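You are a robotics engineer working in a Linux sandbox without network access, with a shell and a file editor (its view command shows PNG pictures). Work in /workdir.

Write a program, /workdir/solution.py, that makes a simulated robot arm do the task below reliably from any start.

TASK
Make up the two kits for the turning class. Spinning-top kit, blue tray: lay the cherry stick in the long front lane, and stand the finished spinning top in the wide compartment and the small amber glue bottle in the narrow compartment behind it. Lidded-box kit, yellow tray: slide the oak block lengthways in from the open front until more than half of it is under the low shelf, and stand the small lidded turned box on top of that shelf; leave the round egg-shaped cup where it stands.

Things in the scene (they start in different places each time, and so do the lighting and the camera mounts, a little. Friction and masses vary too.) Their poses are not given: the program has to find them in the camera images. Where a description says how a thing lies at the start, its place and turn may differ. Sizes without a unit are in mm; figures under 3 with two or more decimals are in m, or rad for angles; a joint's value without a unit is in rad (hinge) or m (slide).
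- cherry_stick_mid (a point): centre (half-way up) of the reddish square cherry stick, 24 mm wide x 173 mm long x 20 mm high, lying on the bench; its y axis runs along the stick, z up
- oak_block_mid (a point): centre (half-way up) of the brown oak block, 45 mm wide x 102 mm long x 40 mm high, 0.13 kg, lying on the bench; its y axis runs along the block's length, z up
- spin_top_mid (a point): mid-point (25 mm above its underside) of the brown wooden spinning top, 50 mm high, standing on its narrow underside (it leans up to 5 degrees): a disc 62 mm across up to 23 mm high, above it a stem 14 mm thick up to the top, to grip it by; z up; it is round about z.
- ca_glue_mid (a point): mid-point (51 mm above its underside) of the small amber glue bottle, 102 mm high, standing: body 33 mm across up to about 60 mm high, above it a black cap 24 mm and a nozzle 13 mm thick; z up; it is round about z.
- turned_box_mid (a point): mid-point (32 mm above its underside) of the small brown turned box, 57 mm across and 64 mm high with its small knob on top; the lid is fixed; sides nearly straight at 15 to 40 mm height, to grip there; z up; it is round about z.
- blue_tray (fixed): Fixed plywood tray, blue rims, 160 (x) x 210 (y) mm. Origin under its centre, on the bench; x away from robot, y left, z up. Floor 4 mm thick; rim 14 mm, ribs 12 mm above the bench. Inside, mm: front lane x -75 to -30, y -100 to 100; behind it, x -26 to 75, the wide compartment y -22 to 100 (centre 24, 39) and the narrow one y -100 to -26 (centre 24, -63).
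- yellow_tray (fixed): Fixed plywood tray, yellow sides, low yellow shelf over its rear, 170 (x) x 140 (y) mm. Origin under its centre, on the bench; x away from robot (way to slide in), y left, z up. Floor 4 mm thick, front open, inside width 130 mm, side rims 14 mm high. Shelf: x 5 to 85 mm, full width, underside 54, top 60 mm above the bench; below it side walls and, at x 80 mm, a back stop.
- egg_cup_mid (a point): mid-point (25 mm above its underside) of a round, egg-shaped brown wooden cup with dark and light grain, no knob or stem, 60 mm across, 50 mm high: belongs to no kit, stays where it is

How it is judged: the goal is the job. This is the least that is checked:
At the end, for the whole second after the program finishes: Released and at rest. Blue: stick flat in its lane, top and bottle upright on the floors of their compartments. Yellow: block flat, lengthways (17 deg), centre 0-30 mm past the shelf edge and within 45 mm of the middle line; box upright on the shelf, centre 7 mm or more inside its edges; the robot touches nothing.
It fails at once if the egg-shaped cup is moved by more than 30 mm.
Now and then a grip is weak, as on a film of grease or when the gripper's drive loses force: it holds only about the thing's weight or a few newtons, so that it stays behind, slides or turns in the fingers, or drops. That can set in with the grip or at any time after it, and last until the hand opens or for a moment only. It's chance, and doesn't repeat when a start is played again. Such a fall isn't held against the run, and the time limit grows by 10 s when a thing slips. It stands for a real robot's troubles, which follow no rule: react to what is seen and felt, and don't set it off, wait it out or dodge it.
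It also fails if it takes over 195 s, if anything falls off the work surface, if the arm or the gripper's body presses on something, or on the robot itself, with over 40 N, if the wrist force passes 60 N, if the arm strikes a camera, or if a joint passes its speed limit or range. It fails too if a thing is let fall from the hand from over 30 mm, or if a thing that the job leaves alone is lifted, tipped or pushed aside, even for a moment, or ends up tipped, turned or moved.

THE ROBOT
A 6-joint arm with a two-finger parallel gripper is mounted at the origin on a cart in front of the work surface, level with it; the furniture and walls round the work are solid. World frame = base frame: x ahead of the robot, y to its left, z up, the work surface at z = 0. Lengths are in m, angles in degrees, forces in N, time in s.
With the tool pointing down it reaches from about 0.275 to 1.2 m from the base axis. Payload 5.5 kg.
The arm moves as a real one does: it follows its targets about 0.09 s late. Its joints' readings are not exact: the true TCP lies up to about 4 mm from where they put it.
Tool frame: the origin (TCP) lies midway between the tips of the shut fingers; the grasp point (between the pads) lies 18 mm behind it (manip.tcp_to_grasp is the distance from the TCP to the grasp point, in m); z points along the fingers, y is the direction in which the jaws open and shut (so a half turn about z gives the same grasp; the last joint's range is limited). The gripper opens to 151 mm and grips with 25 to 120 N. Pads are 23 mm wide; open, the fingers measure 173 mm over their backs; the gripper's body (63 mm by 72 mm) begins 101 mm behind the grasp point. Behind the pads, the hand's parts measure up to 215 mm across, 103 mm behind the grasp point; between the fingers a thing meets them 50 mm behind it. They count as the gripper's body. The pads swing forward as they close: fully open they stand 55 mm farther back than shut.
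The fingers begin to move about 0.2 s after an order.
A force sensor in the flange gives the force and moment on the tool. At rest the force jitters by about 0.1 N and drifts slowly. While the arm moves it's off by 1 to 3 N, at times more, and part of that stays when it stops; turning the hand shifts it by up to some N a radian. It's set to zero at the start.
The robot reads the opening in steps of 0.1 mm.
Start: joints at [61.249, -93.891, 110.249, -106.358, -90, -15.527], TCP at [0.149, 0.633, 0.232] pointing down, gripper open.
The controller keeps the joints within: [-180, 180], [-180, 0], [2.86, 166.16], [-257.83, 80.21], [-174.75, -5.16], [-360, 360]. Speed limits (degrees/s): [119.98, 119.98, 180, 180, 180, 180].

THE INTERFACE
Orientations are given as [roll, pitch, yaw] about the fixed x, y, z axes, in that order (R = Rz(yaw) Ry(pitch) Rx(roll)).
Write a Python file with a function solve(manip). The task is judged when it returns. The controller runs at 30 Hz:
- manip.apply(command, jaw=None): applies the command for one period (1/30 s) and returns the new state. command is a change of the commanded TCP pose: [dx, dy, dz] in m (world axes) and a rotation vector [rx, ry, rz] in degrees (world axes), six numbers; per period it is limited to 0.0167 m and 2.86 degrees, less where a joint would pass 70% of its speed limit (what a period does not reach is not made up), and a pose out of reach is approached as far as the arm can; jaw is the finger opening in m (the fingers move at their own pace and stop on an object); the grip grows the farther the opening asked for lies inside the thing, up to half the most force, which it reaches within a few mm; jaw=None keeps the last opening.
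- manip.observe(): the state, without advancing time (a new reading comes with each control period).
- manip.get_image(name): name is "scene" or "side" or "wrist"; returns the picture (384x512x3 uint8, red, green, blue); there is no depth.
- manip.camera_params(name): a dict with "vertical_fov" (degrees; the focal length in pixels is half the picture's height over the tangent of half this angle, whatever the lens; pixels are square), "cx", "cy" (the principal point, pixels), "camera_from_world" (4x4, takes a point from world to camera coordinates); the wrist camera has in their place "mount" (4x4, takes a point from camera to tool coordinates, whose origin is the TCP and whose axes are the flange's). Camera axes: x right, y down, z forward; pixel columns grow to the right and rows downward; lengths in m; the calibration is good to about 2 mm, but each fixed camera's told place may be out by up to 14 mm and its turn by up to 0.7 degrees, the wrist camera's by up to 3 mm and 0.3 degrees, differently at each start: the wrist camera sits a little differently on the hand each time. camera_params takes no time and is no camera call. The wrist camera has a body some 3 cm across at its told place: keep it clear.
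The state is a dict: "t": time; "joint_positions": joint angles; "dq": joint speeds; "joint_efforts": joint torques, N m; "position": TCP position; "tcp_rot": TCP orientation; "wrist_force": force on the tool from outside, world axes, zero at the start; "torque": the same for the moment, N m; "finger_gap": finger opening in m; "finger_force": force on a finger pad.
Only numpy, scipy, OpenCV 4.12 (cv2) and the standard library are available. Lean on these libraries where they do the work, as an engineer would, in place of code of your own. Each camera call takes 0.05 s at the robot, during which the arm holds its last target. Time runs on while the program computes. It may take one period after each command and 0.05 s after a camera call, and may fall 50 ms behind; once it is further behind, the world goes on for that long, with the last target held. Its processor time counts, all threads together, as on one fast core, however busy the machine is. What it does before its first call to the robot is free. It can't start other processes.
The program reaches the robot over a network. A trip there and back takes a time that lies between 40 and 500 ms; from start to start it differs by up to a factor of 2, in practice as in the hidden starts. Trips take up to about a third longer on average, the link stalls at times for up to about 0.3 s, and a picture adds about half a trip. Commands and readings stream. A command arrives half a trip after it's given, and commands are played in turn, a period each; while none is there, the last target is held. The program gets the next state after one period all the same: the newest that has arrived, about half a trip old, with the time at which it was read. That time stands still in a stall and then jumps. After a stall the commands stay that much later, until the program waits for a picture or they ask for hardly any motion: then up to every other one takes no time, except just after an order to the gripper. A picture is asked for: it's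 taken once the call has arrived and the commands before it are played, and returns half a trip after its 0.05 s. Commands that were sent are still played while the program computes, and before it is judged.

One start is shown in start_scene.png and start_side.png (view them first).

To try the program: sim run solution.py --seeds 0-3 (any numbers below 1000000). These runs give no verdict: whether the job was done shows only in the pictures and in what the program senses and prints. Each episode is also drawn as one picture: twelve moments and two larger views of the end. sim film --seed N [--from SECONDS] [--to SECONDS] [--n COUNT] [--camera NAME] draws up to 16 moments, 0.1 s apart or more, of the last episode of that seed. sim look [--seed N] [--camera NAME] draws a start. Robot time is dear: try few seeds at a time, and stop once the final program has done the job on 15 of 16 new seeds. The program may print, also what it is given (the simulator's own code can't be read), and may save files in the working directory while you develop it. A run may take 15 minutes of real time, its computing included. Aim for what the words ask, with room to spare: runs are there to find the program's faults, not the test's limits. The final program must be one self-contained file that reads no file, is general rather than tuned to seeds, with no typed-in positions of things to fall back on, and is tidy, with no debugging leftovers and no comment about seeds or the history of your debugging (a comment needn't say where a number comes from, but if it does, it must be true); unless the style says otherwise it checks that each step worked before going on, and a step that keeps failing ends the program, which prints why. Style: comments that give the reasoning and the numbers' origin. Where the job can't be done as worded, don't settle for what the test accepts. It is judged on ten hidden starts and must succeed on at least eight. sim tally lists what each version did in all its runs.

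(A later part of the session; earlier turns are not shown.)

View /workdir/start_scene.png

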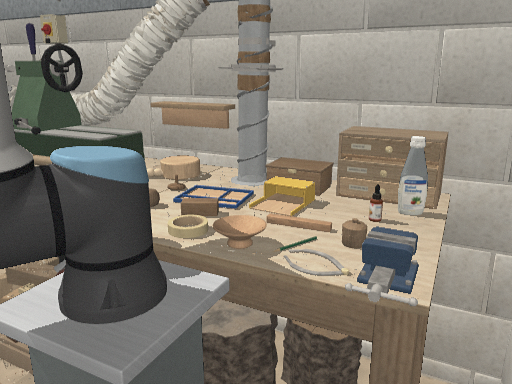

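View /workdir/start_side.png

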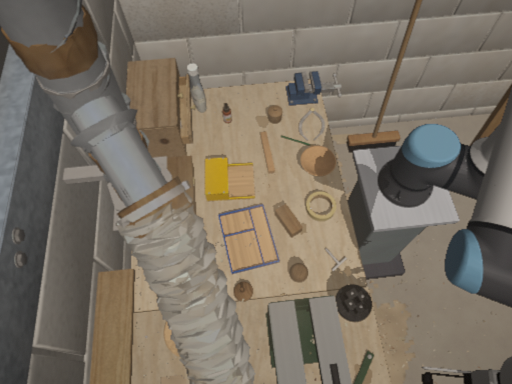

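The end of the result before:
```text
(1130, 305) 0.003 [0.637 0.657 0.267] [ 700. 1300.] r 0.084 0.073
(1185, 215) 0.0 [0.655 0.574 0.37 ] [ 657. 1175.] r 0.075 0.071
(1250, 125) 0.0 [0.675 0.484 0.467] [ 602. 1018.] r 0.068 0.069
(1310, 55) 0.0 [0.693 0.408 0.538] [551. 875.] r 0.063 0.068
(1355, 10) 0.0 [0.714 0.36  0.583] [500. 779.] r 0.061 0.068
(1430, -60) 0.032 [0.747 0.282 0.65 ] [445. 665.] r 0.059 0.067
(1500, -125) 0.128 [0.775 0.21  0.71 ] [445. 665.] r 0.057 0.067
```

```bash
cd /workdir; PYTHONPATH=dev python3 - <<'E'
from ed import Ed
e=Ed()
e.rep('''def footprint(''','''# The dust hose hangs over the left rear of the bench, at the height of the arm's wrist: points
# on its centre line, triangulated from the fixed cameras. It is 65 mm in radius.
HOSE = np.vstack([np.linspace(a, b, 8) for a, b in (((0.637, 0.657, 0.267), (0.693, 0.408, 0.538)),
                                                    ((0.693, 0.408, 0.538), (0.747, 0.282, 0.650)),
                                                    ((0.747, 0.282, 0.650), (0.820, 0.135, 0.800)))])


def footprint(''')
e.between("def other_resting_poses","# ---------------------------------------------------------------- clearance","")
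e.rep('''    def eye(self):''','''    def blank(self, name, T):
        """Leave out the part of the picture that shows a known thing."""
        for part in SHAPES[name]:
            hull = cv2.convexHull(np.rint(self.project(transform(T, part))[0]).astype(np.int32))
            cv2.fillConvexPoly(self.free, hull, 0)
            cv2.polylines(self.free, [hull], True, 0, 3)

    def eye(self):''')
e.rep('''class Lost(Exception):
    """The thing is not where it was believed to be."""
''','''class Lost(Exception):
    """The thing is not where it was believed to be."""


class Blocked(Lost):
    """A move met resistance."""
''')
e.rep('raise Lost("the hand met resistance")','raise Blocked("the hand met resistance")')
e.between("    def touch_down(","    def correct_height",'''    def touch_down(self, lowest_z, force=4.0):
        """Sink until something is felt; False if nothing is, down to lowest_z.

        Against the bench the arm measured 55 N/mm, and readings come late. So the
        target never leads the last reading by over 0.7 mm, which bounds the force
        to about 40 N whatever the link does.
        """
        self.settle()
        rest, end = self.force()[2], self.state["t"] + 30
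        while self.force()[2] - rest < force:
            z = self.measured()[2]
            if z < lowest_z or self.state["t"] > end:
                return False
            self.step_z(np.clip(z - 0.7 * MM, self.where[2] - 0.2 * MM, self.where[2]))
        self.step_z(self.measured()[2])
        return True

''')
e.rep('''    def wait(self''','''    def step_z(self, z):
        self.step(np.array([*self.where[:2], z, *self.where[3:]]))

    def wait(self''')
e.rep("self.step(np.array([*self.where[:2], max(self.where[2], self.measured()[2] - 0.05 * MM), *self.where[3:]]))","self.step_z(max(self.where[2], self.measured()[2] - 0.05 * MM))")
e.rep('''            print("DBG grip", round(order / MM, 1), round(self.gap() / MM, 1), round(force, 1), self.force().round(1))\n''','')
e.rep("order = width - 2 * MM","order = width - 2.7 * MM")
e.between("LONG = (","# Survey poses",'''TRAVEL = 0.21       # TCP height of the empty hand: just over the lathe bed, well over the things
LEAN = 12           # tilt for standing things: moves the wrist 80 mm, away from hose, duct or lathe
STEEP = 25          # beyond this tilt the wrist swings out far, and the hand turns only at mid-bench
FLOOR, SHELF_TOP = 0.004, 0.060

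''')
e.rep('''COLOUR = {''','''LONG = ("stick", "block")
COLOUR = {''')
e.between("# Width between the pads",None,'''# Standing things: width between the pads (as the gripper reads it), and the height over the
# mid-point of the spot 8 mm inside the finger tips. The top is held by its stem, the bottle by
# its body with the nozzle clear of the palm, the box by its straight sides.
GRIPS = {"top": (0.0115, 0.011), "bottle": (0.0325, -0.003), "box": (0.0572, -0.007)}


def axis(name, T):
    return T[:3, 1] if name in LONG else T[:3, 2]


def is_lying(name, T):
    return name not in LONG and T[2, 2] < np.cos(np.radians(35))


def mid_bench(where):
    """A pose near `where` at which the upright hand can turn freely."""
    return np.array([0.48, np.clip(where[1], -0.15, 0.10), where[2], where[3], 0.0])


def room_at(where, points, obstacles):
    """Room round the hand at a pose, and round the wrist on the way up from there."""
    T = tool_pose(where)
    # The wrist is a column, 60 mm in radius, whose joint lies 0.40 m behind the TCP. It must stay
    # over the bench and not fold up against the base.
    column = transform(T, [(0, 0, -z) for z in (0.30, 0.36, 0.42)])
    x, y, _ = column[-1]
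    if np.hypot(x, y) < 0.40 or x < 0.25 or not -0.44 < y < 0.36:
        return -np.inf
    column = np.vstack([column + rise * UP for rise in np.linspace(0, TRAVEL - where[2], 4)])
    to_hose = np.linalg.norm(column[:, None] - HOSE, axis=2).min() - 0.065 - 0.060
    return min(clearance(transform(T, points), obstacles), to_hose - 0.02)


def squared_up(name, held):
    """A thing's pose in the tool frame once the flat pads have centred and aligned it."""
    R = held[:3, :3]
    if name in LONG:
        across = R[:, np.argmax(abs(R[1]))]
        before, after = across, [0, np.sign(across[1]), 0]
    else:
        before, after = R[:, 2], R[:, 2] * (1, 0, 1)
    turn = Rotation.align_vectors([after], [before])[0].as_rotvec()
    return nudged(held, np.r_[0, -held[1, 3], 0, turn])


class Job:
    def __init__(self, manip):
        self.arm = Arm(manip)
        self.trays, self.things = {}, {}
        self.height_felt = False

    def note(self, text):
        print(f"{self.arm.state['t']:6.1f} s  {text}")

    def obstacles(self, but):
        known = {**self.trays, **self.things}
        return np.array(FURNITURE + [o for name in known if name != but for o in footprint(name, known[name])])

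    def travel(self, x, y, yaw, z=TRAVEL, tilt=0.0, jaw=None):
        """Bring the empty hand over a place, passing above everything on the bench."""
        arm, goal = self.arm, np.array([x, y, z, yaw, tilt])
        if arm.where[2] < TRAVEL - MM:
            arm.move_z(TRAVEL)
        if jaw is not None:
            arm.set_jaw(jaw)
        if abs(arm.where[4]) > STEEP:
            arm.move(mid_bench(arm.where))
        if abs(tilt) > STEEP:
            arm.move(mid_bench(goal))
        arm.move(goal, speed=0.45)
        arm.wait_jaw()

    # -- seeing

    def survey(self, stops):
        views = []
        for x, y, z, yaw in stops:
            self.travel(x, y, yaw, z, jaw=Arm.OPEN)
            views.append(self.arm.look())
        return views

    def first_look(self):
        self.arm.move([0.22, 0.36, 0.28, 10, 0], speed=0.45)        # round the end of the lathe
        views = self.survey(SURVEY)
        self.trays = find_trays(views)
        calibrate(self.arm.camera, self.trays, views)
        self.things = find_things(views)
        if len(self.things) < 6:
            self.things = find_things(views + self.survey([(x, y, 0.21, -180) for x, y, _, _ in SURVEY[:3:-1]]))
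        missing = [name for name in (*PLACES, "cup") if name not in self.things]
        if missing:
            raise Failure("not found: " + ", ".join(missing))

    def hidden_by(self, name, T):
        under = name == "block" and T[2, 3] < SHELF_TOP
        return [transform(self.trays["yellow tray"], SHELF)] if under else []

    def seen_nearby(self, name, views):
        """Update a thing's pose, provided it looks as expected and lies about where expected."""
        expected = self.things[name]
        T, error = fit(name, expected, views, hidden_by=self.hidden_by(name, expected))
        shift = np.linalg.norm((T - expected)[:3, 3])
        self.note(f"DBG recheck {name} err {error:.2f} shift {shift / MM:.1f}")
        if error > CLOSE_FIT[COLOUR[name]] or shift > 0.02:
            return False
        self.things[name] = T
        return True

    def confirm(self, name):
        if not self.seen_nearby(name, [self.arm.look()]):
            raise Lost("it is not seen where it should be")

    def surfaces(self, xy):
        """Heights of the level surfaces at a place."""
        bx, by, _ = transform(np.linalg.inv(self.trays["blue tray"]), [*xy, 0])
        yx, yy, _ = transform(np.linalg.inv(self.trays["yellow tray"]), [*xy, 0])
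        if abs(yx) < 0.085 and abs(yy) < 0.07:
            return [FLOOR, SHELF_TOP] if yx > 0 else [FLOOR]
        return [FLOOR] if abs(bx) < 0.08 and abs(by) < 0.105 else [0.0]

    def guesses(self, name, views):
        """Ways in which a thing that fell could rest, on each patch of its colour that is not accounted for."""
        colour, area = ("amber", 0.0002) if name == "bottle" else ("wood", 0.0008)
        starts, centres = [], []
        for height in (0.02, 0.05) if name == "bottle" else (0.02, 0.085):
            for patch in blobs(views, colour, height, area, levels=(0.7, 0.55, 0.4)):
                centre, (short, long), angle = rectangle(patch)
                if short > 0.09 or long > 0.2 or any(np.hypot(*(centre - c)) < 0.01 for c in centres):
                    continue
                centres.append(centre)
                for floor in self.surfaces(centre):
                    if name in LONG:
                        starts += [resting(name, centre, angle - 90, floor, pitch) for pitch in (0, 90)]
                        continue
                    starts.append(resting(name, centre, 0, floor))
                    if name != "top":
                        starts += [resting(name, centre, angle + turn, floor, 90) for turn in range(0, 360, 45)]
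        return starts

    def identify(self, name, views):
        """Find a thing anywhere in the views, in whatever pose."""
        for other in self.things:
            if other != name:
                self.seen_nearby(other, views)
                for view in views:
                    view.blank(other, self.things[other])
        fits = [fit(name, T, views, hidden_by=self.hidden_by(name, T), reaches=(16, 12, 8, 4))
                for T in [self.things[name], *self.guesses(name, views)]]
        fits.sort(key=lambda result: result[1])
        # It may also lean on a rim. Fits with all six freedoms always do a little better,
        # so they have to win by a margin.
        for T, _ in fits[:3]:
            leaning, error = fit(name, T, views, ANY, self.hidden_by(name, T), (12, 8, 6, 4, 4, 4))
            if -4 * MM < lowest(name, leaning) < SHELF_TOP + 5 * MM:
                fits.append((leaning, error + 0.2))
            fits.append(fit(name, T, views, hidden_by=self.hidden_by(name, T), reaches=(6, 4, 4)))
        T, error = min(fits, key=lambda result: result[1])
        self.note(f"DBG identify {name} {len(fits)} {sorted(round(float(f[1]), 2) for f in fits)[:6]} {T[:3, 3].round(3)} {axis(name, T).round(2)} z {T[2, :3].round(2)}")
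        if error > CLOSE_FIT[COLOUR[name]] + 0.2:
            return False
        if name in ("top", "box") and fit("cup", resting("cup", T[:2, 3]), views)[1] < error:
            return False
        self.things[name] = T
        return True

    def search(self, name):
        """Look from three sides round the place where a thing was last known, then over the whole bench."""
        x, y = np.clip(self.things[name][:2, 3], (0.44, -0.30), (0.58, 0.17))
        near = [(x - 0.05, y, TRAVEL, -180), (x, y + 0.07, TRAVEL, -180), (x, y - 0.09, TRAVEL, -180)]
        for stops in (near, SURVEY[::-1]):
            if self.identify(name, self.survey(stops)):
                return
        raise Failure(f"the {name} cannot be found again in a pose that can be handled")

    def in_tray(self, name):
        return np.linalg.inv(self.trays[PLACES[name][0]]) @ self.things[name]

    def rests_level(self, name):
        T = self.things[name]
        level = abs(axis(name, T)[2]) < 0.05 and abs(T[2, :3]).max() > 0.99 if name in LONG else T[2, 2] > 0.985
        return level and abs(lowest(name, T) - PLACES[name][2]) < 5 * MM

    def is_home(self, name):
        T = self.in_tray(name)
        x, y = T[:2, 3] / MM
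        if not self.rests_level(name):
            return False
        if name == "block":
            return 10 < x < 32 and abs(y) < 38 and abs(T[0, 1]) > np.cos(np.radians(12))
        if name == "box":
            return 25 < x < 65 and abs(y) < 50
        # The whole thing lies between the rims and ribs, give or take 1 mm.
        low, high = {"stick": ((-75, -100), (-30, 100)), "top": ((-26, -22), (75, 100)),
                     "bottle": ((-26, -100), (75, -26))}[name]
        points = transform(T, np.vstack(SHAPES[name]))[:, :2] / MM
        return (points > np.subtract(low, 1)).all() and (points < np.add(high, 1)).all()

    def block_can_slide(self):
        T = self.in_tray("block")
        return (self.rests_level("block") and -0.075 < T[0, 3] < BLOCK_HOME and abs(T[1, 3]) < 0.03
                and abs(T[0, 1]) > np.cos(np.radians(15)))

    # -- planning

    def grasp_options(self, name, T):
        """The width to grip, and (spot between the pads, yaw, tilt, cost in m of room) for each way to do it."""
        centre, along = T[:3, 3], axis(name, T)
        yaws = [yaw for yaw in heading(along) + np.arange(-540, 361, 180) if -300 < yaw < 10]
        if name in LONG:
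            sides = np.ptp(SHAPES[name][0], axis=0)[[0, 2]]
            width, height = sides if abs(T[2, 2]) > abs(T[2, 0]) else sides[::-1]
            # The lane is narrower than stick plus fingers, so the tips go only 9 mm down its
            # sides and end just over the rim; on the block they stay 16 mm up, over any rim.
            spot = centre + UP * (height / 2 - 0.001 if name == "stick" else 0.024 - height / 2)
            slope = {yaw: -np.degrees(np.arcsin(along[2])) * np.cos(np.radians(yaw - heading(along))) for yaw in yaws}
            return width, [(spot + shift * along, yaw, slope[yaw] + lean, abs(shift) / 2 + abs(lean) * MM)
                           for yaw in yaws for shift in (0, -0.012, 0.012, -0.03, 0.03) for lean in (0, LEAN, -LEAN)]
        width, rise = GRIPS[name]
        if not is_lying(name, T):
            return width, [(centre + rise * along, yaw, LEAN, 0) for yaw in range(-270, -29, 15)]
        if name == "top":
            raise Failure("the top lies on its side, where its stem cannot be gripped")
        # Gripped with the hand leaning towards its head end, a lying thing stands up when the
        # hand leans the other way. Gripped from straight above it can only be moved.
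        spot = centre - 0.007 * along + 0.003 * UP
        return width, [(spot, yaw, tilt * np.cos(np.radians(yaw - heading(along))), cost)
                       for yaw in yaws for tilt, cost in ((45, 0), (40, 0.001), (50, 0.001), (0, 0.03))]

    def plan_grasp(self, name):
        """The grasp with most room round the hand: (where, width, opening)."""
        obstacles, (width, options) = self.obstacles(name), self.grasp_options(name, self.things[name])
        plans = []
        for opening in (width + 0.026, width + 0.016):
            points = np.vstack([hand_points(opening), hand_points(width)])
            for spot, yaw, tilt, cost in options:
                down = tool_pose([0, 0, 0, yaw, tilt])[:3, 2]
                where = np.array([*(spot + (0.008 + pad_setback(width)) * down), yaw, tilt])
                room = room_at(where, points, obstacles)
                # A wider opening forgives more; less turning of the hand saves time.
                score = min(room, 0.025) - cost + opening / 2 - abs(yaw - self.arm.where[3]) * 2e-5
                if room > (0.012 if abs(tilt) > STEEP else 0.002):
                    plans.append((score, where, width, opening, room))
        if not plans:
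            raise Failure(f"no room for the hand at the {name}")
        best = max(plans, key=lambda plan: plan[0])
        self.note(f"DBG grasp {name} {best[1].round(3)} room {best[4]:.3f} open {best[3]:.3f}")
        return best[1:4]

    def plan_place(self, name, held, opening):
        """Where the tool must be to set the held thing down level."""
        tray, spot, surface = PLACES[name]
        tray, obstacles = self.trays[tray], self.obstacles(name)
        x, _, z = axis(name, held)
        spots, yaws = [transform(tray, [*spot, 0])], np.arange(-300, 1, 15)
        tilt = np.degrees(np.arctan2(-x, -z))
        points = hand_points(opening)
        points = points[points[:, 2] < -0.035]      # the finger tips are meant to come close
        if name in LONG:
            tilt = np.degrees(np.arctan(-z / x))
            yaws = [heading(tray[:3, 0]) - (90 if name == "stick" else 180)]
        elif abs(tilt) > 60:
            # Too far over to stand up in one go: lay it on free bench, square to the arm's reach.
            tilt, surface, yaws = 0.0, 0.0, [-90, -270]
            spots = [np.array([a, b, 0]) for a in (0.45, 0.48) for b in (-0.1, -0.03, 0.04)]
            points = np.vstack([hand_points(opening), transform(held, np.vstack(SHAPES[name])) - 0.01 * UP])
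        plans = []
        for yaw in yaws:
            thing = tool_pose([0, 0, 0, yaw, tilt]) @ held
            for spot in spots:
                where = np.array([*(spot - thing[:3, 3])[:2], surface - lowest(name, thing), yaw, tilt])
                room = room_at(where, points, obstacles)
                if room > 0.002:
                    plans.append((min(room, 0.04) - abs(yaw - self.arm.where[3]) * 3e-5, where, room))
        if not plans:
            raise Failure(f"no room to set the {name} down")
        best = max(plans, key=lambda plan: plan[0])
        self.note(f"DBG place {name} {best[1].round(3)} room {best[2]:.3f}")
        return best[1]

    def plan_carry(self, name, held, goal):
        """Way points that keep the thing 25 mm over whatever it passes, and otherwise low."""
        start = self.arm.where
        obstacles = np.vstack([self.obstacles(name), post(0, 0, 2, 0)])     # the bench counts too
        body = np.vstack(SHAPES[name])
        body = np.vstack([body * (1, k, 1) for k in (1, 0.6, 0.2)]) if name in LONG else body[::3]
        points = np.vstack([hand_points(self.arm.gap()), transform(held, body)])
        middle = (start + goal) / 2
        detours = [[], [np.r_[0.47, middle[1:]]], [np.r_[0.47, goal[1:]]], [np.r_[0.55, middle[1:]]],
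                   [np.r_[0.47, start[1:]], np.r_[0.47, goal[1:]]]]
        if max(abs(start[4]), abs(goal[4])) > STEEP:
            detours = [[mid_bench(start), mid_bench(goal)]]
        plans = []
        for detour in detours:
            route = [start, *detour, goal]
            height, length = start[2], 0.0
            for a, b in zip(route, route[1:]):
                length += np.hypot(*(b - a)[:2]) + 0.1
                count = int(np.hypot(*(b - a)[:2]) / 0.02 + abs(b - a)[3:].max() / 10) + 2
                swept = np.vstack([transform(tool_pose([*w[:2], 0, *w[3:]]), points)
                                   for w in np.linspace(a, b, count)])
                level, above = gaps(swept, obstacles)
                height = np.max(0.025 - above, initial=height, where=level < 0.010)
            plans.append((6 * height + length, height, route))
        _, height, route = min(plans, key=lambda plan: plan[0])
        if height > TRAVEL + 0.03:
            raise Failure(f"no clear way for the {name}")
        self.note(f"DBG carry z {height:.3f} via {len(route) - 2}")
        return [np.r_[w[:2], height, w[3:]] for w in route]

    # -- handling

    def feel_height(self, name):
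        """Touch a lying thing's top with shut fingers: the read TCP height may be 4 mm off."""
        arm, top = self.arm, 2 * self.things[name][2, 3]
        arm.set_jaw(0.0)
        arm.move_z(top + 0.007)
        arm.wait_jaw()
        if not arm.touch_down(top - 0.007):
            raise Lost("its top was not felt")
        arm.correct_height(top)
        self.height_felt = True
        self.note(f"DBG z_error {arm.z_error / MM:.1f}")
        arm.move_z(top + 0.006)

    def in_hand(self, name, start):
        """The thing's pose in the tool frame as the camera sees it; flat pads let it only slide and pivot."""
        view = self.arm.look()
        x, y, z = view.tool[:3, :3].T
        freedoms = np.array([np.r_[x, 0, 0, 0], np.r_[z, 0, 0, 0], np.r_[0, 0, 0, y]])
        seen, error = fit(name, view.tool @ start, [view], freedoms, reaches=(14, 10, 6, 4, 4, 4, 4))
        if error > GOOD_FIT:
            pivoted = [nudged(view.tool @ start, np.r_[0, 0, 0, y * angle]) for angle in (-0.7, -0.35, 0.35, 0.7)]
            seen, error = best_fit(name, [seen, *pivoted], [view], freedoms=freedoms)
        return np.linalg.inv(view.tool) @ seen

    def slip(self, name, first_seen):
        """How the thing has moved in the fingers since the grip, as a twist; None if it has not.

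        One view gives the pose along the line of sight only roughly, but the error is
        the same each time, so views are compared with each other.
        """
        seen = self.in_hand(name, first_seen)
        shift = (seen - first_seen)[:3, 3]
        pivot = Rotation.from_matrix(seen[:3, :3] @ first_seen[:3, :3].T).as_rotvec()
        self.note(f"DBG in hand {(shift / MM).round(1)} rot {np.degrees(pivot[1]):.1f} "
                  f"gap {self.arm.gap() / MM:.1f} F {self.arm.state['finger_force']:.1f}")
        if np.linalg.norm(pivot) < np.radians(5 if name in LONG else 10):
            if np.linalg.norm(shift) < 5 * MM:
                return None
            pivot[:] = 0
        return np.r_[shift, pivot]

    def set_down(self, name, held, goal, opening, slipped):
        """Lower the thing until it is felt to stand, let go and rise. A slipped one may touch much sooner."""
        arm = self.arm
        self.things[name] = tool_pose(goal) @ held
        margin = 0.022 if slipped else 0.008
        if arm.where[2] > goal[2] + margin + MM:
            arm.move_z(goal[2] + margin, speed=0.12, max_force=12)
        # Pressing harder turns a pivoted thing flat. Under a weak grip nothing is felt:
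        # the thing just stays on the surface while the fingers slide on.
        felt = arm.touch_down(goal[2] - margin, force=10 if slipped else 4)
        self.note(f"DBG touch {felt} dz {(arm.where[2] - goal[2]) / MM:.1f}")
        arm.release(opening)
        arm.move_z(TRAVEL)

    def pick(self, name):
        """Grip a thing; returns its pose in the tool frame and the opening that lets it go."""
        arm = self.arm
        where, width, opening = self.plan_grasp(name)
        self.travel(*where[:2], where[3], tilt=where[4], jaw=opening)
        if abs(where[4]) < STEEP:
            # A last look from just above cancels the arm's error at this very place.
            self.confirm(name)
            where, width, opening = self.plan_grasp(name)
            self.travel(*where[:2], where[3], tilt=where[4], jaw=opening)
        if not self.height_felt and where[4] == 0:
            self.feel_height(name)
            arm.set_jaw(opening)
            arm.wait_jaw()
        arm.move_z(where[2], speed=0.22, max_force=12)
        arm.settle()
        arm.grip(width)
        return squared_up(name, np.linalg.inv(tool_pose(where)) @ self.things[name]), min(opening, width + 0.018)

    def transfer(self, name):
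        """Pick a thing up, set it down on its place, and look at it there."""
        arm = self.arm
        gripped, opening = self.pick(name)
        first_seen, origin = self.in_hand(name, gripped), arm.where
        held, slip = gripped, None
        try:
            arm.move_z(origin[2] + 0.02, speed=0.1)
            if self.slip(name, first_seen) is not None or arm.state["finger_force"] < 12:
                self.set_down(name, held, origin, opening, slipped=True)
                raise Lost("the grip was failing, so it was put back")
            for _ in range(3):
                goal = self.plan_place(name, held, opening)
                try:
                    for point in self.plan_carry(name, held, goal):
                        arm.move(point, speed=0.25, max_force=18)
                    before, slip = slip, self.slip(name, first_seen)
                    if slip is not None:
                        held = nudged(gripped, slip)
                        if before is None:
                            self.note(f"the {name} has moved in the fingers")
                            continue
                    self.set_down(name, held, goal, opening, slipped=slip is not None)
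                    break
                except Blocked:
                    self.note(f"the {name} struck something; lifting it clear")
                    arm.move_z(arm.where[2] + 0.03, max_force=40)
            else:
                raise Failure(f"the {name} cannot be brought to its place")
        except Lost:
            if arm.holding:
                # It fell about where the hand is now.
                self.things[name] = self.things[name].copy()
                self.things[name][:2, 3] = (tool_pose(arm.where) @ held)[:2, 3]
            raise
        if abs(arm.where[4]) > STEEP:
            self.travel(*(self.things[name][:2, 3] - (0.03, 0)), -180, tilt=LEAN, jaw=Arm.OPEN)
        self.confirm(name)

    def slide_block(self):
        """Push the block's tail with the fingers a little apart: two points keep it straight."""
        arm, tray, T = self.arm, self.trays["yellow tray"], self.in_tray("block")
        yaw = heading(tray[:3, 0]) - 180
        tail = 0.051 + 0.0115       # from the block's centre to the TCP when the pads' edges touch it
        y = T[1, 3] - 0.051 * T[1, 1] / T[0, 1]
        start = transform(tray, [T[0, 3] - tail - 0.012, y, 0.016])
        end = transform(tray, [BLOCK_HOME - tail, y, 0.016])
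        self.travel(*start[:2], yaw, z=0.09 if arm.where[2] >= TRAVEL - MM and abs(arm.where[3] - yaw) < 5 else TRAVEL, jaw=0.016) if False else self.travel(*start[:2], yaw, jaw=0.016)
        arm.move_z(start[2], speed=0.25, max_force=12)
        arm.settle()
        arm.move([*end, yaw, 0], speed=0.04, max_force=8)       # sliding takes about 1 N
        self.things["block"] = tray @ nudged(T, np.r_[BLOCK_HOME - T[0, 3], y - T[1, 3], 0, 0, 0, 0])
        arm.move([*(end - 0.008 * tray[:3, 0]), yaw, 0], speed=0.1)
        arm.set_jaw(0.06)
        arm.move_z(TRAVEL)
        self.confirm("block")

    def bring_home(self, name):
        for _ in range(6):
            if self.is_home(name):
                return
            try:
                if name == "block" and self.block_can_slide():
                    self.slide_block()
                else:
                    self.transfer(name)
            except Lost as trouble:
                self.note(f"{name}: {trouble}")
                # Open only enough to be sure of letting go: the hand may be between other things.
                self.arm.release(min(self.arm.gap() + 0.016, Arm.OPEN))
                self.search(name)
        if not self.is_home(name):
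            raise Failure(f"the {name} is still not in its place after six tries")

    def run(self):
        self.first_look()
        for _ in range(3):
            for name in PLACES:
                self.bring_home(name)
            # Later work may have disturbed earlier work, so look at everything once more.
            stops = [(0.55, T[1, 3], TRAVEL, -180) for T in self.trays.values()]
            views = self.survey(sorted(stops, key=lambda stop: abs(stop[1] - self.arm.where[1])))
            for name in [name for name in PLACES if not self.seen_nearby(name, views)]:
                self.search(name)
            if all(self.is_home(name) for name in PLACES):
                for name in PLACES:
                    x, y = self.in_tray(name)[:2, 3] / MM
                    self.note(f"{name} is in the {PLACES[name][0]} at x {x:.0f}, y {y:.0f} mm")
                return
        raise Failure("the kits do not stay made up")


def solve(manip):
    try:
        Job(manip).run()
    except (Failure, Lost) as reason:
        print("stopped:", reason)
''')
e.rep('''self.travel(*start[:2], yaw, z=0.09 if arm.where[2] >= TRAVEL - MM and abs(arm.where[3] - yaw) < 5 else TRAVEL, jaw=0.016) if False else ''','')
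e.rep("in recorded views\n","in recorded views\nCLOSE_FIT = {\"wood\": 1.3, \"bottle\": 1.8}    # tighter, as it must also tell a standing thing from a fallen one\n")
e.rep("        distance, turn = np.linalg.norm(change[:3]), np.hypot(*change[3:])\n","        distance, turn = np.linalg.norm(change[:3]), np.hypot(*change[3:])\n        if distance < 0.05 * MM and turn < 0.02:\n            return\n")
e.rep("where[4] == 0:","abs(where[4]) < 1:")
e.save()
E
sim run dev/rec.py --seeds 4-6
```

```text
seed 4: ran (71.43 s, 1.12 s of it while the program computed)
  peaks (forces smoothed over 0.04 s; joint_speed as a share of its limit): {'wrist_N': 19.14, 'joint_speed': 0.62}
  printed:
    /workdir/data/r53132.log
      12.7 s  DBG grasp stick [   0.468   -0.104    0.01  -104.99     0.   ] room 0.047 open 0.050
      14.9 s  DBG recheck stick err 0.32 shift 0.2
      14.9 s  DBG grasp stick [   0.468   -0.104    0.01  -104.999    0.   ] room 0.047 open 0.050
      17.9 s  DBG z_error 2.2
      21.2 s  DBG in hand [-0.  -0.   0.1] rot 0.3 gap 22.1 F 27.1
      21.2 s  DBG place stick [  0.562   0.156   0.014 -98.733  -0.   ] room 0.076
      21.2 s  DBG carry z 0.049 via 0
      23.4 s  DBG in hand [-0.4  0.   5.1] rot 4.2 gap 22.1 F 27.1
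      23.4 s  the stick has moved in the fingers
      23.4 s  DBG place stick [  0.562   0.156   0.019 -98.733  -0.   ] room 0.076
      23.4 s  DBG carry z 0.049 via 0
      23.8 s  DBG in hand [-0.4  0.   4.8] rot 3.3 gap 22.1 F 27.1
      27.8 s  DBG touch True dz -4.4
      29.6 s  DBG recheck stick err 0.37 shift 0.5
      29.6 s  DBG grasp block [  0.433   0.065   0.013 -72.168   0.   ] room 0.020 open 0.071
      30.7 s  DBG recheck block err 0.74 shift 0.4
      30.7 s  DBG grasp block [  0.434   0.065   0.013 -72.299   0.   ] room 0.020 open 0.071
      35.1 s  block: no firm grip (gap 44.6 mm, 14 N)
      40.9 s  DBG recheck stick err 0.68 shift 0.4
      40.9 s  DBG recheck bottle err inf shift 0.0
      40.9 s  DBG recheck top err 0.42 shift 0.8
      40.9 s  DBG recheck box err 0.78 shift 1.1
      40.9 s  DBG recheck cup err 0.28 shift 1.4
      40.9 s  DBG identify block 8 [0.81, 0.81, 0.81, 0.81, 0.91, 0.91] [0.432 0.064 0.023] [-0.31  0.95  0.  ] z [-1.  0.  0.]
      40.9 s  DBG grasp block [   0.432    0.064    0.013 -252.18     0.   ] room 0.020 open 0.066
      42.6 s  DBG recheck block err 1.63 shift 1.0
      42.6 s  block: it is not seen where it should be
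      46.7 s  DBG recheck stick err 0.68 shift 0.1
      46.7 s  DBG recheck bottle err inf shift 0.0
      46.7 s  DBG recheck top err 0.40 shift 0.1
      46.7 s  DBG recheck box err 0.87 shift 0.1
      46.7 s  DBG recheck cup err 0.23 shift 0.2
      46.7 s  DBG identify block 8 [0.81, 0.81, 0.81, 0.82, 0.82, 0.82] [0.432 0.064 0.023] [-0.31  0.95  0.  ] z [-1.  0.  0.]
      46.7 s  DBG grasp block [   0.432    0.064    0.013 -252.237    0.   ] room 0.020 open 0.066
      48.6 s  DBG recheck block err 1.62 shift 1.0
      48.6 s  block: it is not seen where it should be
      52.6 s  DBG recheck stick err 0.67 shift 0.0
      52.6 s  DBG recheck bottle err inf shift 0.0
      52.6 s  DBG recheck top err 0.42 shift 0.1
      52.6 s  DBG recheck box err 0.79 shift 0.0
      52.6 s  DBG recheck cup err 0.23 shift 0.2
      52.6 s  DBG identify block 8 [0.81, 0.81, 0.81, 0.82, 0.82, 0.82] [0.432 0.064 0.022] [-0.31  0.95  0.  ] z [-1.  0.  0.]
      52.6 s  DBG grasp block [   0.432    0.064    0.013 -252.191    0.   ] room 0.020 open 0.066
      54.3 s  DBG recheck block err 1.66 shift 1.2
      54.3 s  block: it is not seen where it should be
      58.4 s  DBG recheck stick err 0.68 shift 0.0
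      58.4 s  DBG recheck bottle err inf shift 0.0
      58.4 s  DBG recheck top err 0.40 shift 0.2
      58.4 s  DBG recheck box err 0.74 shift 0.2
      58.4 s  DBG recheck cup err 0.21 shift 0.2
      58.4 s  DBG identify block 8 [0.81, 0.81, 0.81, 0.81, 0.82, 0.82] [0.432 0.064 0.023] [-0.31  0.95 -0.  ] z [-1. -0.  0.]
      58.4 s  DBG grasp block [   0.432    0.064    0.013 -252.189    0.   ] room 0.020 open 0.066
      60.2 s  DBG recheck block err 1.63 shift 0.8
      60.2 s  block: it is not seen where it should be
      64.2 s  DBG recheck stick err 0.68 shift 0.0
      64.2 s  DBG recheck bottle err inf shift 0.0
      64.2 s  DBG recheck top err 0.37 shift 0.0
      64.2 s  DBG recheck box err 0.68 shift 0.1
      64.2 s  DBG recheck cup err 0.21 shift 0.4
      64.2 s  DBG identify block 8 [0.81, 0.81, 0.82, 0.82, 0.82, 0.83] [0.432 0.064 0.023] [-0.31  0.95 -0.  ] z [-1. -0.  0.]
      64.2 s  DBG grasp block [   0.432    0.064    0.013 -252.211    0.   ] room 0.020 open 0.066
      66.0 s  DBG recheck block err 1.64 shift 1.0
      66.0 s  block: it is not seen where it should be
      70.0 s  DBG recheck stick err 0.68 shift 0.0
      70.0 s  DBG recheck bottle err inf shift 0.0
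      70.0 s  DBG recheck top err 0.46 shift 0.1
      70.0 s  DBG recheck box err 0.67 shift 0.1
      70.0 s  DBG recheck cup err 0.28 shift 0.4
      70.0 s  DBG identify block 8 [0.83, 0.83, 0.83, 0.84, 0.84, 0.84] [0.432 0.064 0.023] [-0.31  0.95 -0.  ] z [-1. -0.  0.]
    stopped: the block is still not in its place after six tries
seed 5: ran (89.7 s, 0.68 s of it while the program computed)
  peaks (forces smoothed over 0.04 s; joint_speed as a share of its limit): {'wrist_N': 18.6, 'joint_speed': 0.59}
  printed:
    /workdir/data/r99566.log
      12.8 s  DBG grasp stick [  0.488   0.032   0.01  -98.111   0.   ] room 0.029 open 0.050
      15.2 s  DBG recheck stick err 0.30 shift 0.4
      15.2 s  DBG grasp stick [  0.489   0.032   0.01  -98.05    0.   ] room 0.029 open 0.050
      18.1 s  DBG z_error 2.2
      21.4 s  DBG in hand [-0.2  0.   1.3] rot 0.0 gap 22.1 F 27.2
      21.4 s  DBG place stick [  0.545  -0.164   0.014 -94.492  -0.   ] room 0.053
      21.4 s  DBG carry z 0.049 via 0
      23.2 s  DBG in hand [-0.4 -0.   1.7] rot -0.9 gap 22.1 F 27.2
      25.8 s  DBG touch True dz 0.6
      27.6 s  DBG recheck stick err 0.45 shift 1.2
      27.6 s  DBG grasp block [  0.438  -0.103   0.013 -89.352   0.   ] room 0.024 open 0.071
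      28.6 s  DBG recheck block err 0.63 shift 0.9
      28.6 s  DBG grasp block [  0.439  -0.103   0.013 -89.57    0.   ] room 0.024 open 0.071
      32.8 s  DBG in hand [ 0.2  0.  -0.1] rot -0.5 gap 43.9 F 34.5
      32.8 s  DBG place block [   0.572    0.131    0.017 -189.309   -0.   ] room 0.048
      32.8 s  DBG carry z 0.052 via 0
      35.2 s  DBG in hand [-0.1 -0.   0.5] rot 0.0 gap 43.9 F 34.6
      37.8 s  DBG touch True dz 1.2
      39.6 s  DBG recheck block err 0.91 shift 1.3
      45.6 s  DBG recheck block err 0.57 shift 2.5
      45.6 s  DBG grasp top [   0.375    0.318    0.028 -135.      12.   ] room 0.026 open 0.037
      47.0 s  DBG recheck top err 0.23 shift 0.4
      47.0 s  DBG grasp top [   0.375    0.318    0.028 -135.      12.   ] room 0.026 open 0.037
      51.8 s  DBG in hand [-0.2 -0.   0.8] rot 0.1 gap 9.1 F 25.7
      51.8 s  DBG place top [   0.628   -0.1      0.032 -135.      12.   ] room 0.079
      51.8 s  DBG carry z 0.072 via 0
      55.2 s  DBG in hand [-0.2 -0.   0.6] rot -0.4 gap 9.1 F 25.7
      57.9 s  DBG touch True dz 0.8
      59.7 s  DBG recheck top err 0.31 shift 1.1
      59.7 s  DBG grasp bottle [   0.439   -0.306    0.039 -135.      12.   ] room 0.059 open 0.058
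      61.0 s  DBG recheck bottle err 1.22 shift 0.5
      61.0 s  DBG grasp bottle [   0.439   -0.306    0.039 -135.      12.   ] room 0.058 open 0.058
      64.5 s  DBG in hand [-0.2 -0.   0.3] rot 0.2 gap 30.6 F 27.0
      64.5 s  DBG place bottle [   0.62    -0.201    0.043 -135.      12.   ] room 0.073
      64.5 s  DBG carry z 0.088 via 0
      66.4 s  DBG in hand [-0.7 -0.   1.6] rot 0.4 gap 30.6 F 27.0
      69.3 s  DBG touch True dz 0.7
      71.1 s  DBG recheck bottle err 1.13 shift 0.7
      71.1 s  DBG grasp box [   0.59     0.353    0.012 -105.      12.   ] room 0.018 open 0.083
      73.0 s  DBG recheck box err 0.48 shift 1.1
      73.0 s  DBG grasp box [   0.589    0.354    0.012 -105.      12.   ] room 0.017 open 0.083
      76.7 s  DBG in hand [ 0.2 -0.  -0.1] rot -0.6 gap 55.2 F 29.0
      76.7 s  DBG place box [   0.673    0.117    0.072 -120.      12.   ] room 0.040
      76.7 s  DBG carry z 0.097 via 0
      79.0 s  DBG in hand [ 0.3 -0.   0.1] rot -1.4 gap 55.9 F 10.6
      83.8 s  DBG touch False dz -8.6
      85.5 s  DBG recheck box err 0.59 shift 0.3
      88.4 s  DBG recheck stick err 0.93 shift 1.7
      88.4 s  DBG recheck block err 0.74 shift 0.7
      88.4 s  DBG recheck top err 0.62 shift 0.3
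      88.4 s  DBG recheck bottle err 1.02 shift 2.4
      88.4 s  DBG recheck box err 0.32 shift 1.5
      88.4 s  stick is in the blue tray at x -53, y -1 mm
      88.4 s  block is in the yellow tray at x 22, y -2 mm
      88.4 s  top is in the blue tray at x 23, y 39 mm
      88.4 s  bottle is in the blue tray at x 25, y -65 mm
      88.4 s  box is in the yellow tray at x 44, y -1 mm
seed 6: stopped at 75.31 s: the force at the wrist passed 60 N (75.31 s, 0.49 s of it while the program computed)
  peaks (forces smoothed over 0.04 s; joint_speed as a share of its limit): {'wrist_N': 60.71, 'joint_speed': 0.63}
  printed:
    /workdir/data/r23738.log
      14.1 s  DBG grasp stick [   0.46    -0.112    0.01  -119.768    0.   ] room 0.042 open 0.050
      16.4 s  DBG recheck stick err 0.25 shift 0.6
      16.4 s  DBG grasp stick [   0.46    -0.111    0.01  -119.72     0.   ] room 0.042 open 0.050
      19.9 s  DBG z_error 2.1
      23.7 s  DBG in hand [-0.  -0.   0.4] rot 0.5 gap 22.1 F 27.1
      23.7 s  DBG place stick [  0.585   0.112   0.014 -92.688  -0.   ] room 0.057
      23.7 s  DBG carry z 0.049 via 0
      25.9 s  DBG in hand [ 0.1  0.  -0.4] rot 1.3 gap 22.1 F 27.1
      29.2 s  DBG touch True dz 0.9
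      31.2 s  DBG recheck stick err 0.28 shift 0.4
      31.2 s  DBG grasp block [  0.47    0.075   0.013 -91.643   0.   ] room 0.039 open 0.071
      32.4 s  DBG recheck block err 0.61 shift 0.3
      32.4 s  DBG grasp block [  0.47    0.075   0.013 -91.951   0.   ] room 0.039 open 0.071
      37.1 s  DBG in hand [ 0.1  0.  -0.1] rot -0.0 gap 43.9 F 34.5
      37.1 s  DBG place block [   0.57    -0.165    0.017 -183.641   -0.   ] room 0.048
      37.1 s  DBG carry z 0.052 via 0
      39.4 s  DBG in hand [-0.1 -0.   0.1] rot 0.5 gap 43.9 F 34.5
      42.5 s  DBG touch True dz 1.1
      44.5 s  DBG recheck block err 0.53 shift 0.8
      50.9 s  DBG recheck block err 0.48 shift 1.8
      50.9 s  DBG grasp top [   0.413    0.298    0.028 -180.      12.   ] room 0.041 open 0.037
      53.0 s  DBG recheck top err 0.43 shift 0.5
      53.0 s  DBG grasp top [   0.413    0.298    0.028 -180.      12.   ] room 0.041 open 0.037
      57.0 s  DBG in hand [ 9.4  0.  39.3] rot -28.2 gap 8.8 F 0.3
      74.9 s  DBG touch False dz -22.6
seed 4 drawn, picture: /workdir/pics/film_17_4.png
seed 5 drawn, picture: /workdir/pics/film_17_5.png
seed 6 drawn, picture: /workdir/pics/film_17_6.png
3 run
```

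```bash
cd /workdir; sim film --seed 6 --from 55 --to 75.3 --n 16 --camera wrist; cat > dev/pl.py <<'E'
from lg import *
par,ims,log=read(sys.argv[1]); a,b=float(sys.argv[2]),float(sys.argv[3]); k=int(sys.argv[4])
for c,j,s in [l for l in log if a<=l[2]['t']<=b][::k]: print('%.2f'%s['t'],(s['position']*1e3).round(1),s['wrist_force'].round(1),'jaw %.1f gap %.1f F %.1f'%(j*1e3,s['finger_gap']*1e3,s['finger_force']))
E
python3 dev/pl.py data/r23738.log 54.5 57.5 3; python3 dev/pl.py data/r23738.log 57.5 74.5 20;python3 dev/pl.py data/r23738.log 74.5 76 2; echo;  python3 dev/pl.py data/r53132.log 32 35.2 3
```

```text
picture: /workdir/pics/part_1_6.png
54.50 [412.6 298.3  37.5] [-4.6 -2.8 -2.8] jaw 37.5 gap 37.5 F 0.0
54.62 [412.5 298.3  30.5] [-5.1 -3.1 -1.3] jaw 37.5 gap 37.5 F 0.0
54.72 [412.7 298.4  30. ] [-4.9 -3.  -0.7] jaw 37.5 gap 37.5 F 0.0
54.83 [412.9 298.4  30.1] [-4.9 -3.1 -0.6] jaw 31.5 gap 37.5 F 0.0
54.92 [412.9 298.5  30.1] [-5.3 -3.1 -0.4] jaw 25.5 gap 37.5 F 0.0
55.02 [412.9 298.5  30.1] [-5.1 -3.1 -0.6] jaw 19.5 gap 37.5 F 0.0
55.12 [412.9 298.5  30.1] [-5.  -3.3 -0.3] jaw 13.0 gap 32.4 F 0.0
55.23 [412.9 298.5  30.1] [-5.2 -3.1 -0.5] jaw 11.5 gap 26.4 F 0.0
55.32 [412.9 298.5  30.1] [-4.9 -3.2 -0.6] jaw 10.0 gap 21.7 F 0.0
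55.41 [412.9 298.5  30.1] [-5.  -3.  -0.5] jaw 8.8 gap 16.0 F 0.0
55.52 [412.9 298.5  30.1] [-5.  -2.6 -0.1] jaw 8.8 gap 12.1 F 1.9
55.60 [413.  298.6  30.2] [-5.3 -2.7  0.9] jaw 8.8 gap 11.0 F 9.8
55.72 [413.1 298.6  30.3] [-5.8 -2.1  2.1] jaw 8.8 gap 9.6 F 20.8
55.82 [413.1 298.6  30.3] [-5.8 -2.2  1.9] jaw 8.8 gap 9.5 F 22.4
56.13 [412.9 298.5  30.3] [-5.3 -2.7 -0.2] jaw 8.8 gap 12.1 F 1.7
56.26 [412.9 298.5  30.3] [-5.3 -2.7 -0. ] jaw 8.8 gap 12.1 F 1.7
56.36 [412.9 298.5  30.4] [-5.1 -2.9 -0.6] jaw 8.8 gap 12.1 F 1.6
56.45 [412.7 298.4  32.9] [-5.2 -2.6 -1.5] jaw 8.8 gap 11.8 F 1.7
56.55 [412.7 298.4  40.9] [-5.  -2.9  0.1] jaw 8.8 gap 10.4 F 1.8
56.66 [413.2 298.6  48.8] [-5.1 -2.6  0.7] jaw 8.8 gap 8.8 F 1.4
56.75 [413.2 298.6  50.4] [-5.1 -2.8 -0.7] jaw 8.8 gap 8.8 F 0.3
57.09 [412.9 298.5  50.3] [-5.1 -3.1 -1. ] jaw 8.8 gap 8.8 F 0.3
57.19 [412.9 298.5  50.2] [-5.1 -2.7 -0.9] jaw 8.8 gap 8.8 F 0.4
57.29 [412.9 298.5  49.7] [-5.2 -2.6 -1. ] jaw 8.8 gap 8.8 F 0.8
57.38 [412.9 298.5  49.6] [-5.1 -2.8 -0.9] jaw 8.8 gap 8.8 F 1.0
57.48 [412.9 298.5  49.3] [-5.3 -2.8 -0.9] jaw 8.8 gap 8.8 F 1.2
57.52 [413.  298.5  49.1] [-5.1 -2.8 -0.8] jaw 8.8 gap 8.8 F 1.3
58.19 [413.  298.5  47.4] [-5.4 -2.8  0. ] jaw 8.8 gap 9.1 F 1.9
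58.85 [413.  298.5  45.6] [-5.6 -3.  -0.4] jaw 8.8 gap 9.4 F 1.8
59.52 [413.  298.5  43.8] [-5.2 -3.  -0.1] jaw 8.8 gap 9.7 F 1.8
60.19 [413.  298.5  41.9] [-5.  -2.7  0.1] jaw 8.8 gap 10.1 F 1.8
60.86 [413.  298.5  40.1] [-5.2 -3.   0.3] jaw 8.8 gap 10.4 F 1.8
61.52 [412.9 298.4  38.3] [-5.2 -3.1  0.2] jaw 8.8 gap 10.8 F 1.8
62.18 [412.9 298.4  36.5] [-5.1 -3.3 -0.3] jaw 8.8 gap 11.1 F 1.8
62.86 [412.9 298.4  34.7] [-5.  -3.3 -0.1] jaw 8.8 gap 11.4 F 1.8
63.52 [412.9 298.4  32.9] [-5.2 -3.6  0. ] jaw 8.8 gap 11.8 F 1.8
64.18 [413.  298.4  31.1] [-5.4 -3.3  0.2] jaw 8.8 gap 12.1 F 1.8
64.86 [413.  298.4  29.2] [-5.6 -3.2  0.1] jaw 8.8 gap 12.4 F 1.8
65.53 [412.9 298.4  27.4] [-5.3 -3.4 -0.1] jaw 8.8 gap 12.8 F 1.8
66.19 [412.9 298.4  25.5] [-5.8 -3.1 -0.5] jaw 8.8 gap 13.0 F 1.8
66.86 [413.2 298.5  24.2] [-6.2 -4.1  3.8] jaw 8.8 gap 15.2 F 2.3
67.51 [413.2 298.5  22.9] [-5.8 -3.6  2.9] jaw 8.8 gap 21.2 F 1.9
68.18 [413.1 298.5  21.5] [-5.8 -3.6  3.2] jaw 8.8 gap 26.4 F 1.8
68.85 [413.2 298.4  20.5] [-5.8 -3.5  3.2] jaw 8.8 gap 30.2 F 2.0
69.51 [413.1 298.5  19.2] [-5.7 -3.5  2.8] jaw 8.8 gap 34.7 F 1.7
70.18 [413.1 298.5  17.9] [-6.1 -3.9  3.7] jaw 8.8 gap 38.6 F 2.0
70.85 [413.1 298.5  16.6] [-6.1 -3.8  3.6] jaw 8.8 gap 42.6 F 2.0
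71.51 [413.1 298.5  15.3] [-6.  -3.6  3.4] jaw 8.8 gap 45.9 F 2.0
72.18 [413.2 298.5  14. ] [-5.7 -3.1  2.9] jaw 8.8 gap 49.4 F 1.8
72.84 [413.1 298.5  12.7] [-5.9 -3.3  2.7] jaw 8.8 gap 52.5 F 1.7
73.53 [413.  298.4  11.2] [-5.9 -3.5  1.7] jaw 8.8 gap 54.5 F 1.3
74.19 [413.1 298.4   9.8] [-6.1 -4.2  2.6] jaw 8.8 gap 57.1 F 1.8
74.51 [413.1 298.4   9.1] [-6.  -4.2  2.8] jaw 8.8 gap 58.4 F 1.9
74.58 [413.1 298.4   8.9] [-5.9 -3.9  2.9] jaw 8.8 gap 58.7 F 1.9
74.65 [413.1 298.4   8.8] [-6.  -3.9  2.7] jaw 8.8 gap 59.0 F 1.8
74.72 [413.1 298.4   8.6] [-5.8 -4.5  2.4] jaw 8.8 gap 59.4 F 1.8
74.79 [413.1 298.4   8.5] [-5.8 -4.5  2.5] jaw 8.8 gap 59.6 F 1.8
74.85 [413.1 298.4   8.4] [-5.9 -4.6  2.6] jaw 8.8 gap 59.8 F 1.9
74.92 [413.1 298.4   8.2] [-5.8 -4.6  2.4] jaw 11.8 gap 60.1 F 1.8
74.99 [413.1 298.4   8. ] [-5.7 -4.6  2.7] jaw 17.8 gap 60.5 F 1.8
75.05 [413.1 298.4   7.9] [-5.8 -4.7  2.7] jaw 23.8 gap 60.7 F 1.8
75.12 [413.1 298.4   7.8] [-5.7 -4.5  2.7] jaw 29.5 gap 60.8 F 1.9
75.19 [413.1 298.4   7.8] [-5.8 -4.5  2.7] jaw 29.5 gap 60.8 F 1.8

32.01 [433.8  64.7  54.5] [5.3 4.7 0.3] jaw 71.0 gap 71.0 F 0.0
32.11 [433.5  64.7  34.4] [ 4.2  4.4 -1.3] jaw 71.0 gap 71.0 F 0.0
32.22 [433.3  64.8  20.1] [ 4.3  5.1 -1.4] jaw 71.0 gap 71.0 F 0.0
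32.32 [433.2  64.8  15.4] [ 4.5  5.2 -0.8] jaw 71.0 gap 71.0 F 0.0
32.41 [433.4  64.7  14.9] [ 4.5  5.4 -0.1] jaw 69.0 gap 71.0 F 0.0
32.51 [433.6  64.7  14.9] [ 4.1  5.3 -0.1] jaw 63.0 gap 71.0 F 0.0
32.61 [433.6  64.7  15. ] [ 4.1  5.1 -0.2] jaw 57.0 gap 71.0 F 0.0
32.71 [433.6  64.7  14.9] [ 4.1  5.4 -0.2] jaw 51.0 gap 67.5 F 0.0
32.81 [433.6  64.7  15. ] [ 4.1  5.2 -0.2] jaw 46.0 gap 61.5 F 0.0
32.90 [433.6  64.7  14.9] [ 4.   5.2 -0.2] jaw 44.5 gap 55.9 F 0.0
33.01 [433.6  64.7  15. ] [ 4.2  5.1 -0.1] jaw 43.0 gap 49.5 F 0.0
33.12 [433.8  64.7  15. ] [5.1 5.4 0.5] jaw 42.3 gap 45.6 F 0.5
33.22 [433.9  64.7  15.2] [1.9 6.8 6.9] jaw 42.3 gap 44.5 F 16.5
33.31 [434.   64.7  15.4] [-1.4  7.2 13.9] jaw 42.3 gap 43.8 F 41.1
33.42 [433.9  64.7  15.4] [4.8 5.8 1.9] jaw 42.3 gap 43.6 F 44.5
33.50 [433.6  64.7  15.3] [ 3.8  5.  -1.6] jaw 42.3 gap 44.6 F 14.9
33.62 [433.5  64.7  15.3] [ 4.4  5.3 -1.3] jaw 42.3 gap 44.6 F 14.0
33.72 [433.5  64.7  15.3] [ 4.5  4.9 -1.3] jaw 42.7 gap 44.6 F 14.0
33.81 [433.5  64.8  15.3] [ 4.4  5.2 -1.2] jaw 42.7 gap 44.6 F 14.0
33.84 [433.5  64.7  15.3] [ 4.5  5.1 -1.4] jaw 42.7 gap 44.6 F 14.0
33.84 [433.5  64.7  15.3] [ 4.5  5.1 -1.4] jaw 42.7 gap 44.6 F 14.0
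34.12 [433.5  64.8  15.3] [ 4.5  5.  -1.2] jaw 42.7 gap 44.6 F 14.0
34.21 [433.5  64.8  15.3] [ 4.3  5.1 -1.5] jaw 42.7 gap 44.6 F 14.0
34.31 [433.5  64.7  15.3] [ 4.6  5.1 -1.4] jaw 42.7 gap 44.6 F 14.0
34.41 [433.5  64.7  15.3] [ 4.3  4.9 -1.4] jaw 42.7 gap 44.6 F 14.0
34.52 [433.5  64.7  15.3] [ 4.4  5.1 -1.3] jaw 42.7 gap 44.6 F 14.0
34.61 [433.5  64.7  15.3] [ 4.4  5.1 -1.2] jaw 42.7 gap 44.6 F 14.0
34.72 [433.5  64.7  15.3] [ 4.2  5.  -1.2] jaw 42.7 gap 44.6 F 14.0
34.82 [433.5  64.7  15.3] [ 4.3  5.1 -1.6] jaw 42.7 gap 44.6 F 14.0
34.92 [433.5  64.7  15.3] [ 4.4  5.2 -1.4] jaw 42.7 gap 44.6 F 14.0
35.01 [433.5  64.7  15.3] [ 4.5  4.8 -1.4] jaw 42.7 gap 44.6 F 14.0
35.11 [433.5  64.7  15.3] [ 4.5  4.9 -1.5] jaw 45.7 gap 44.6 F 14.0
```

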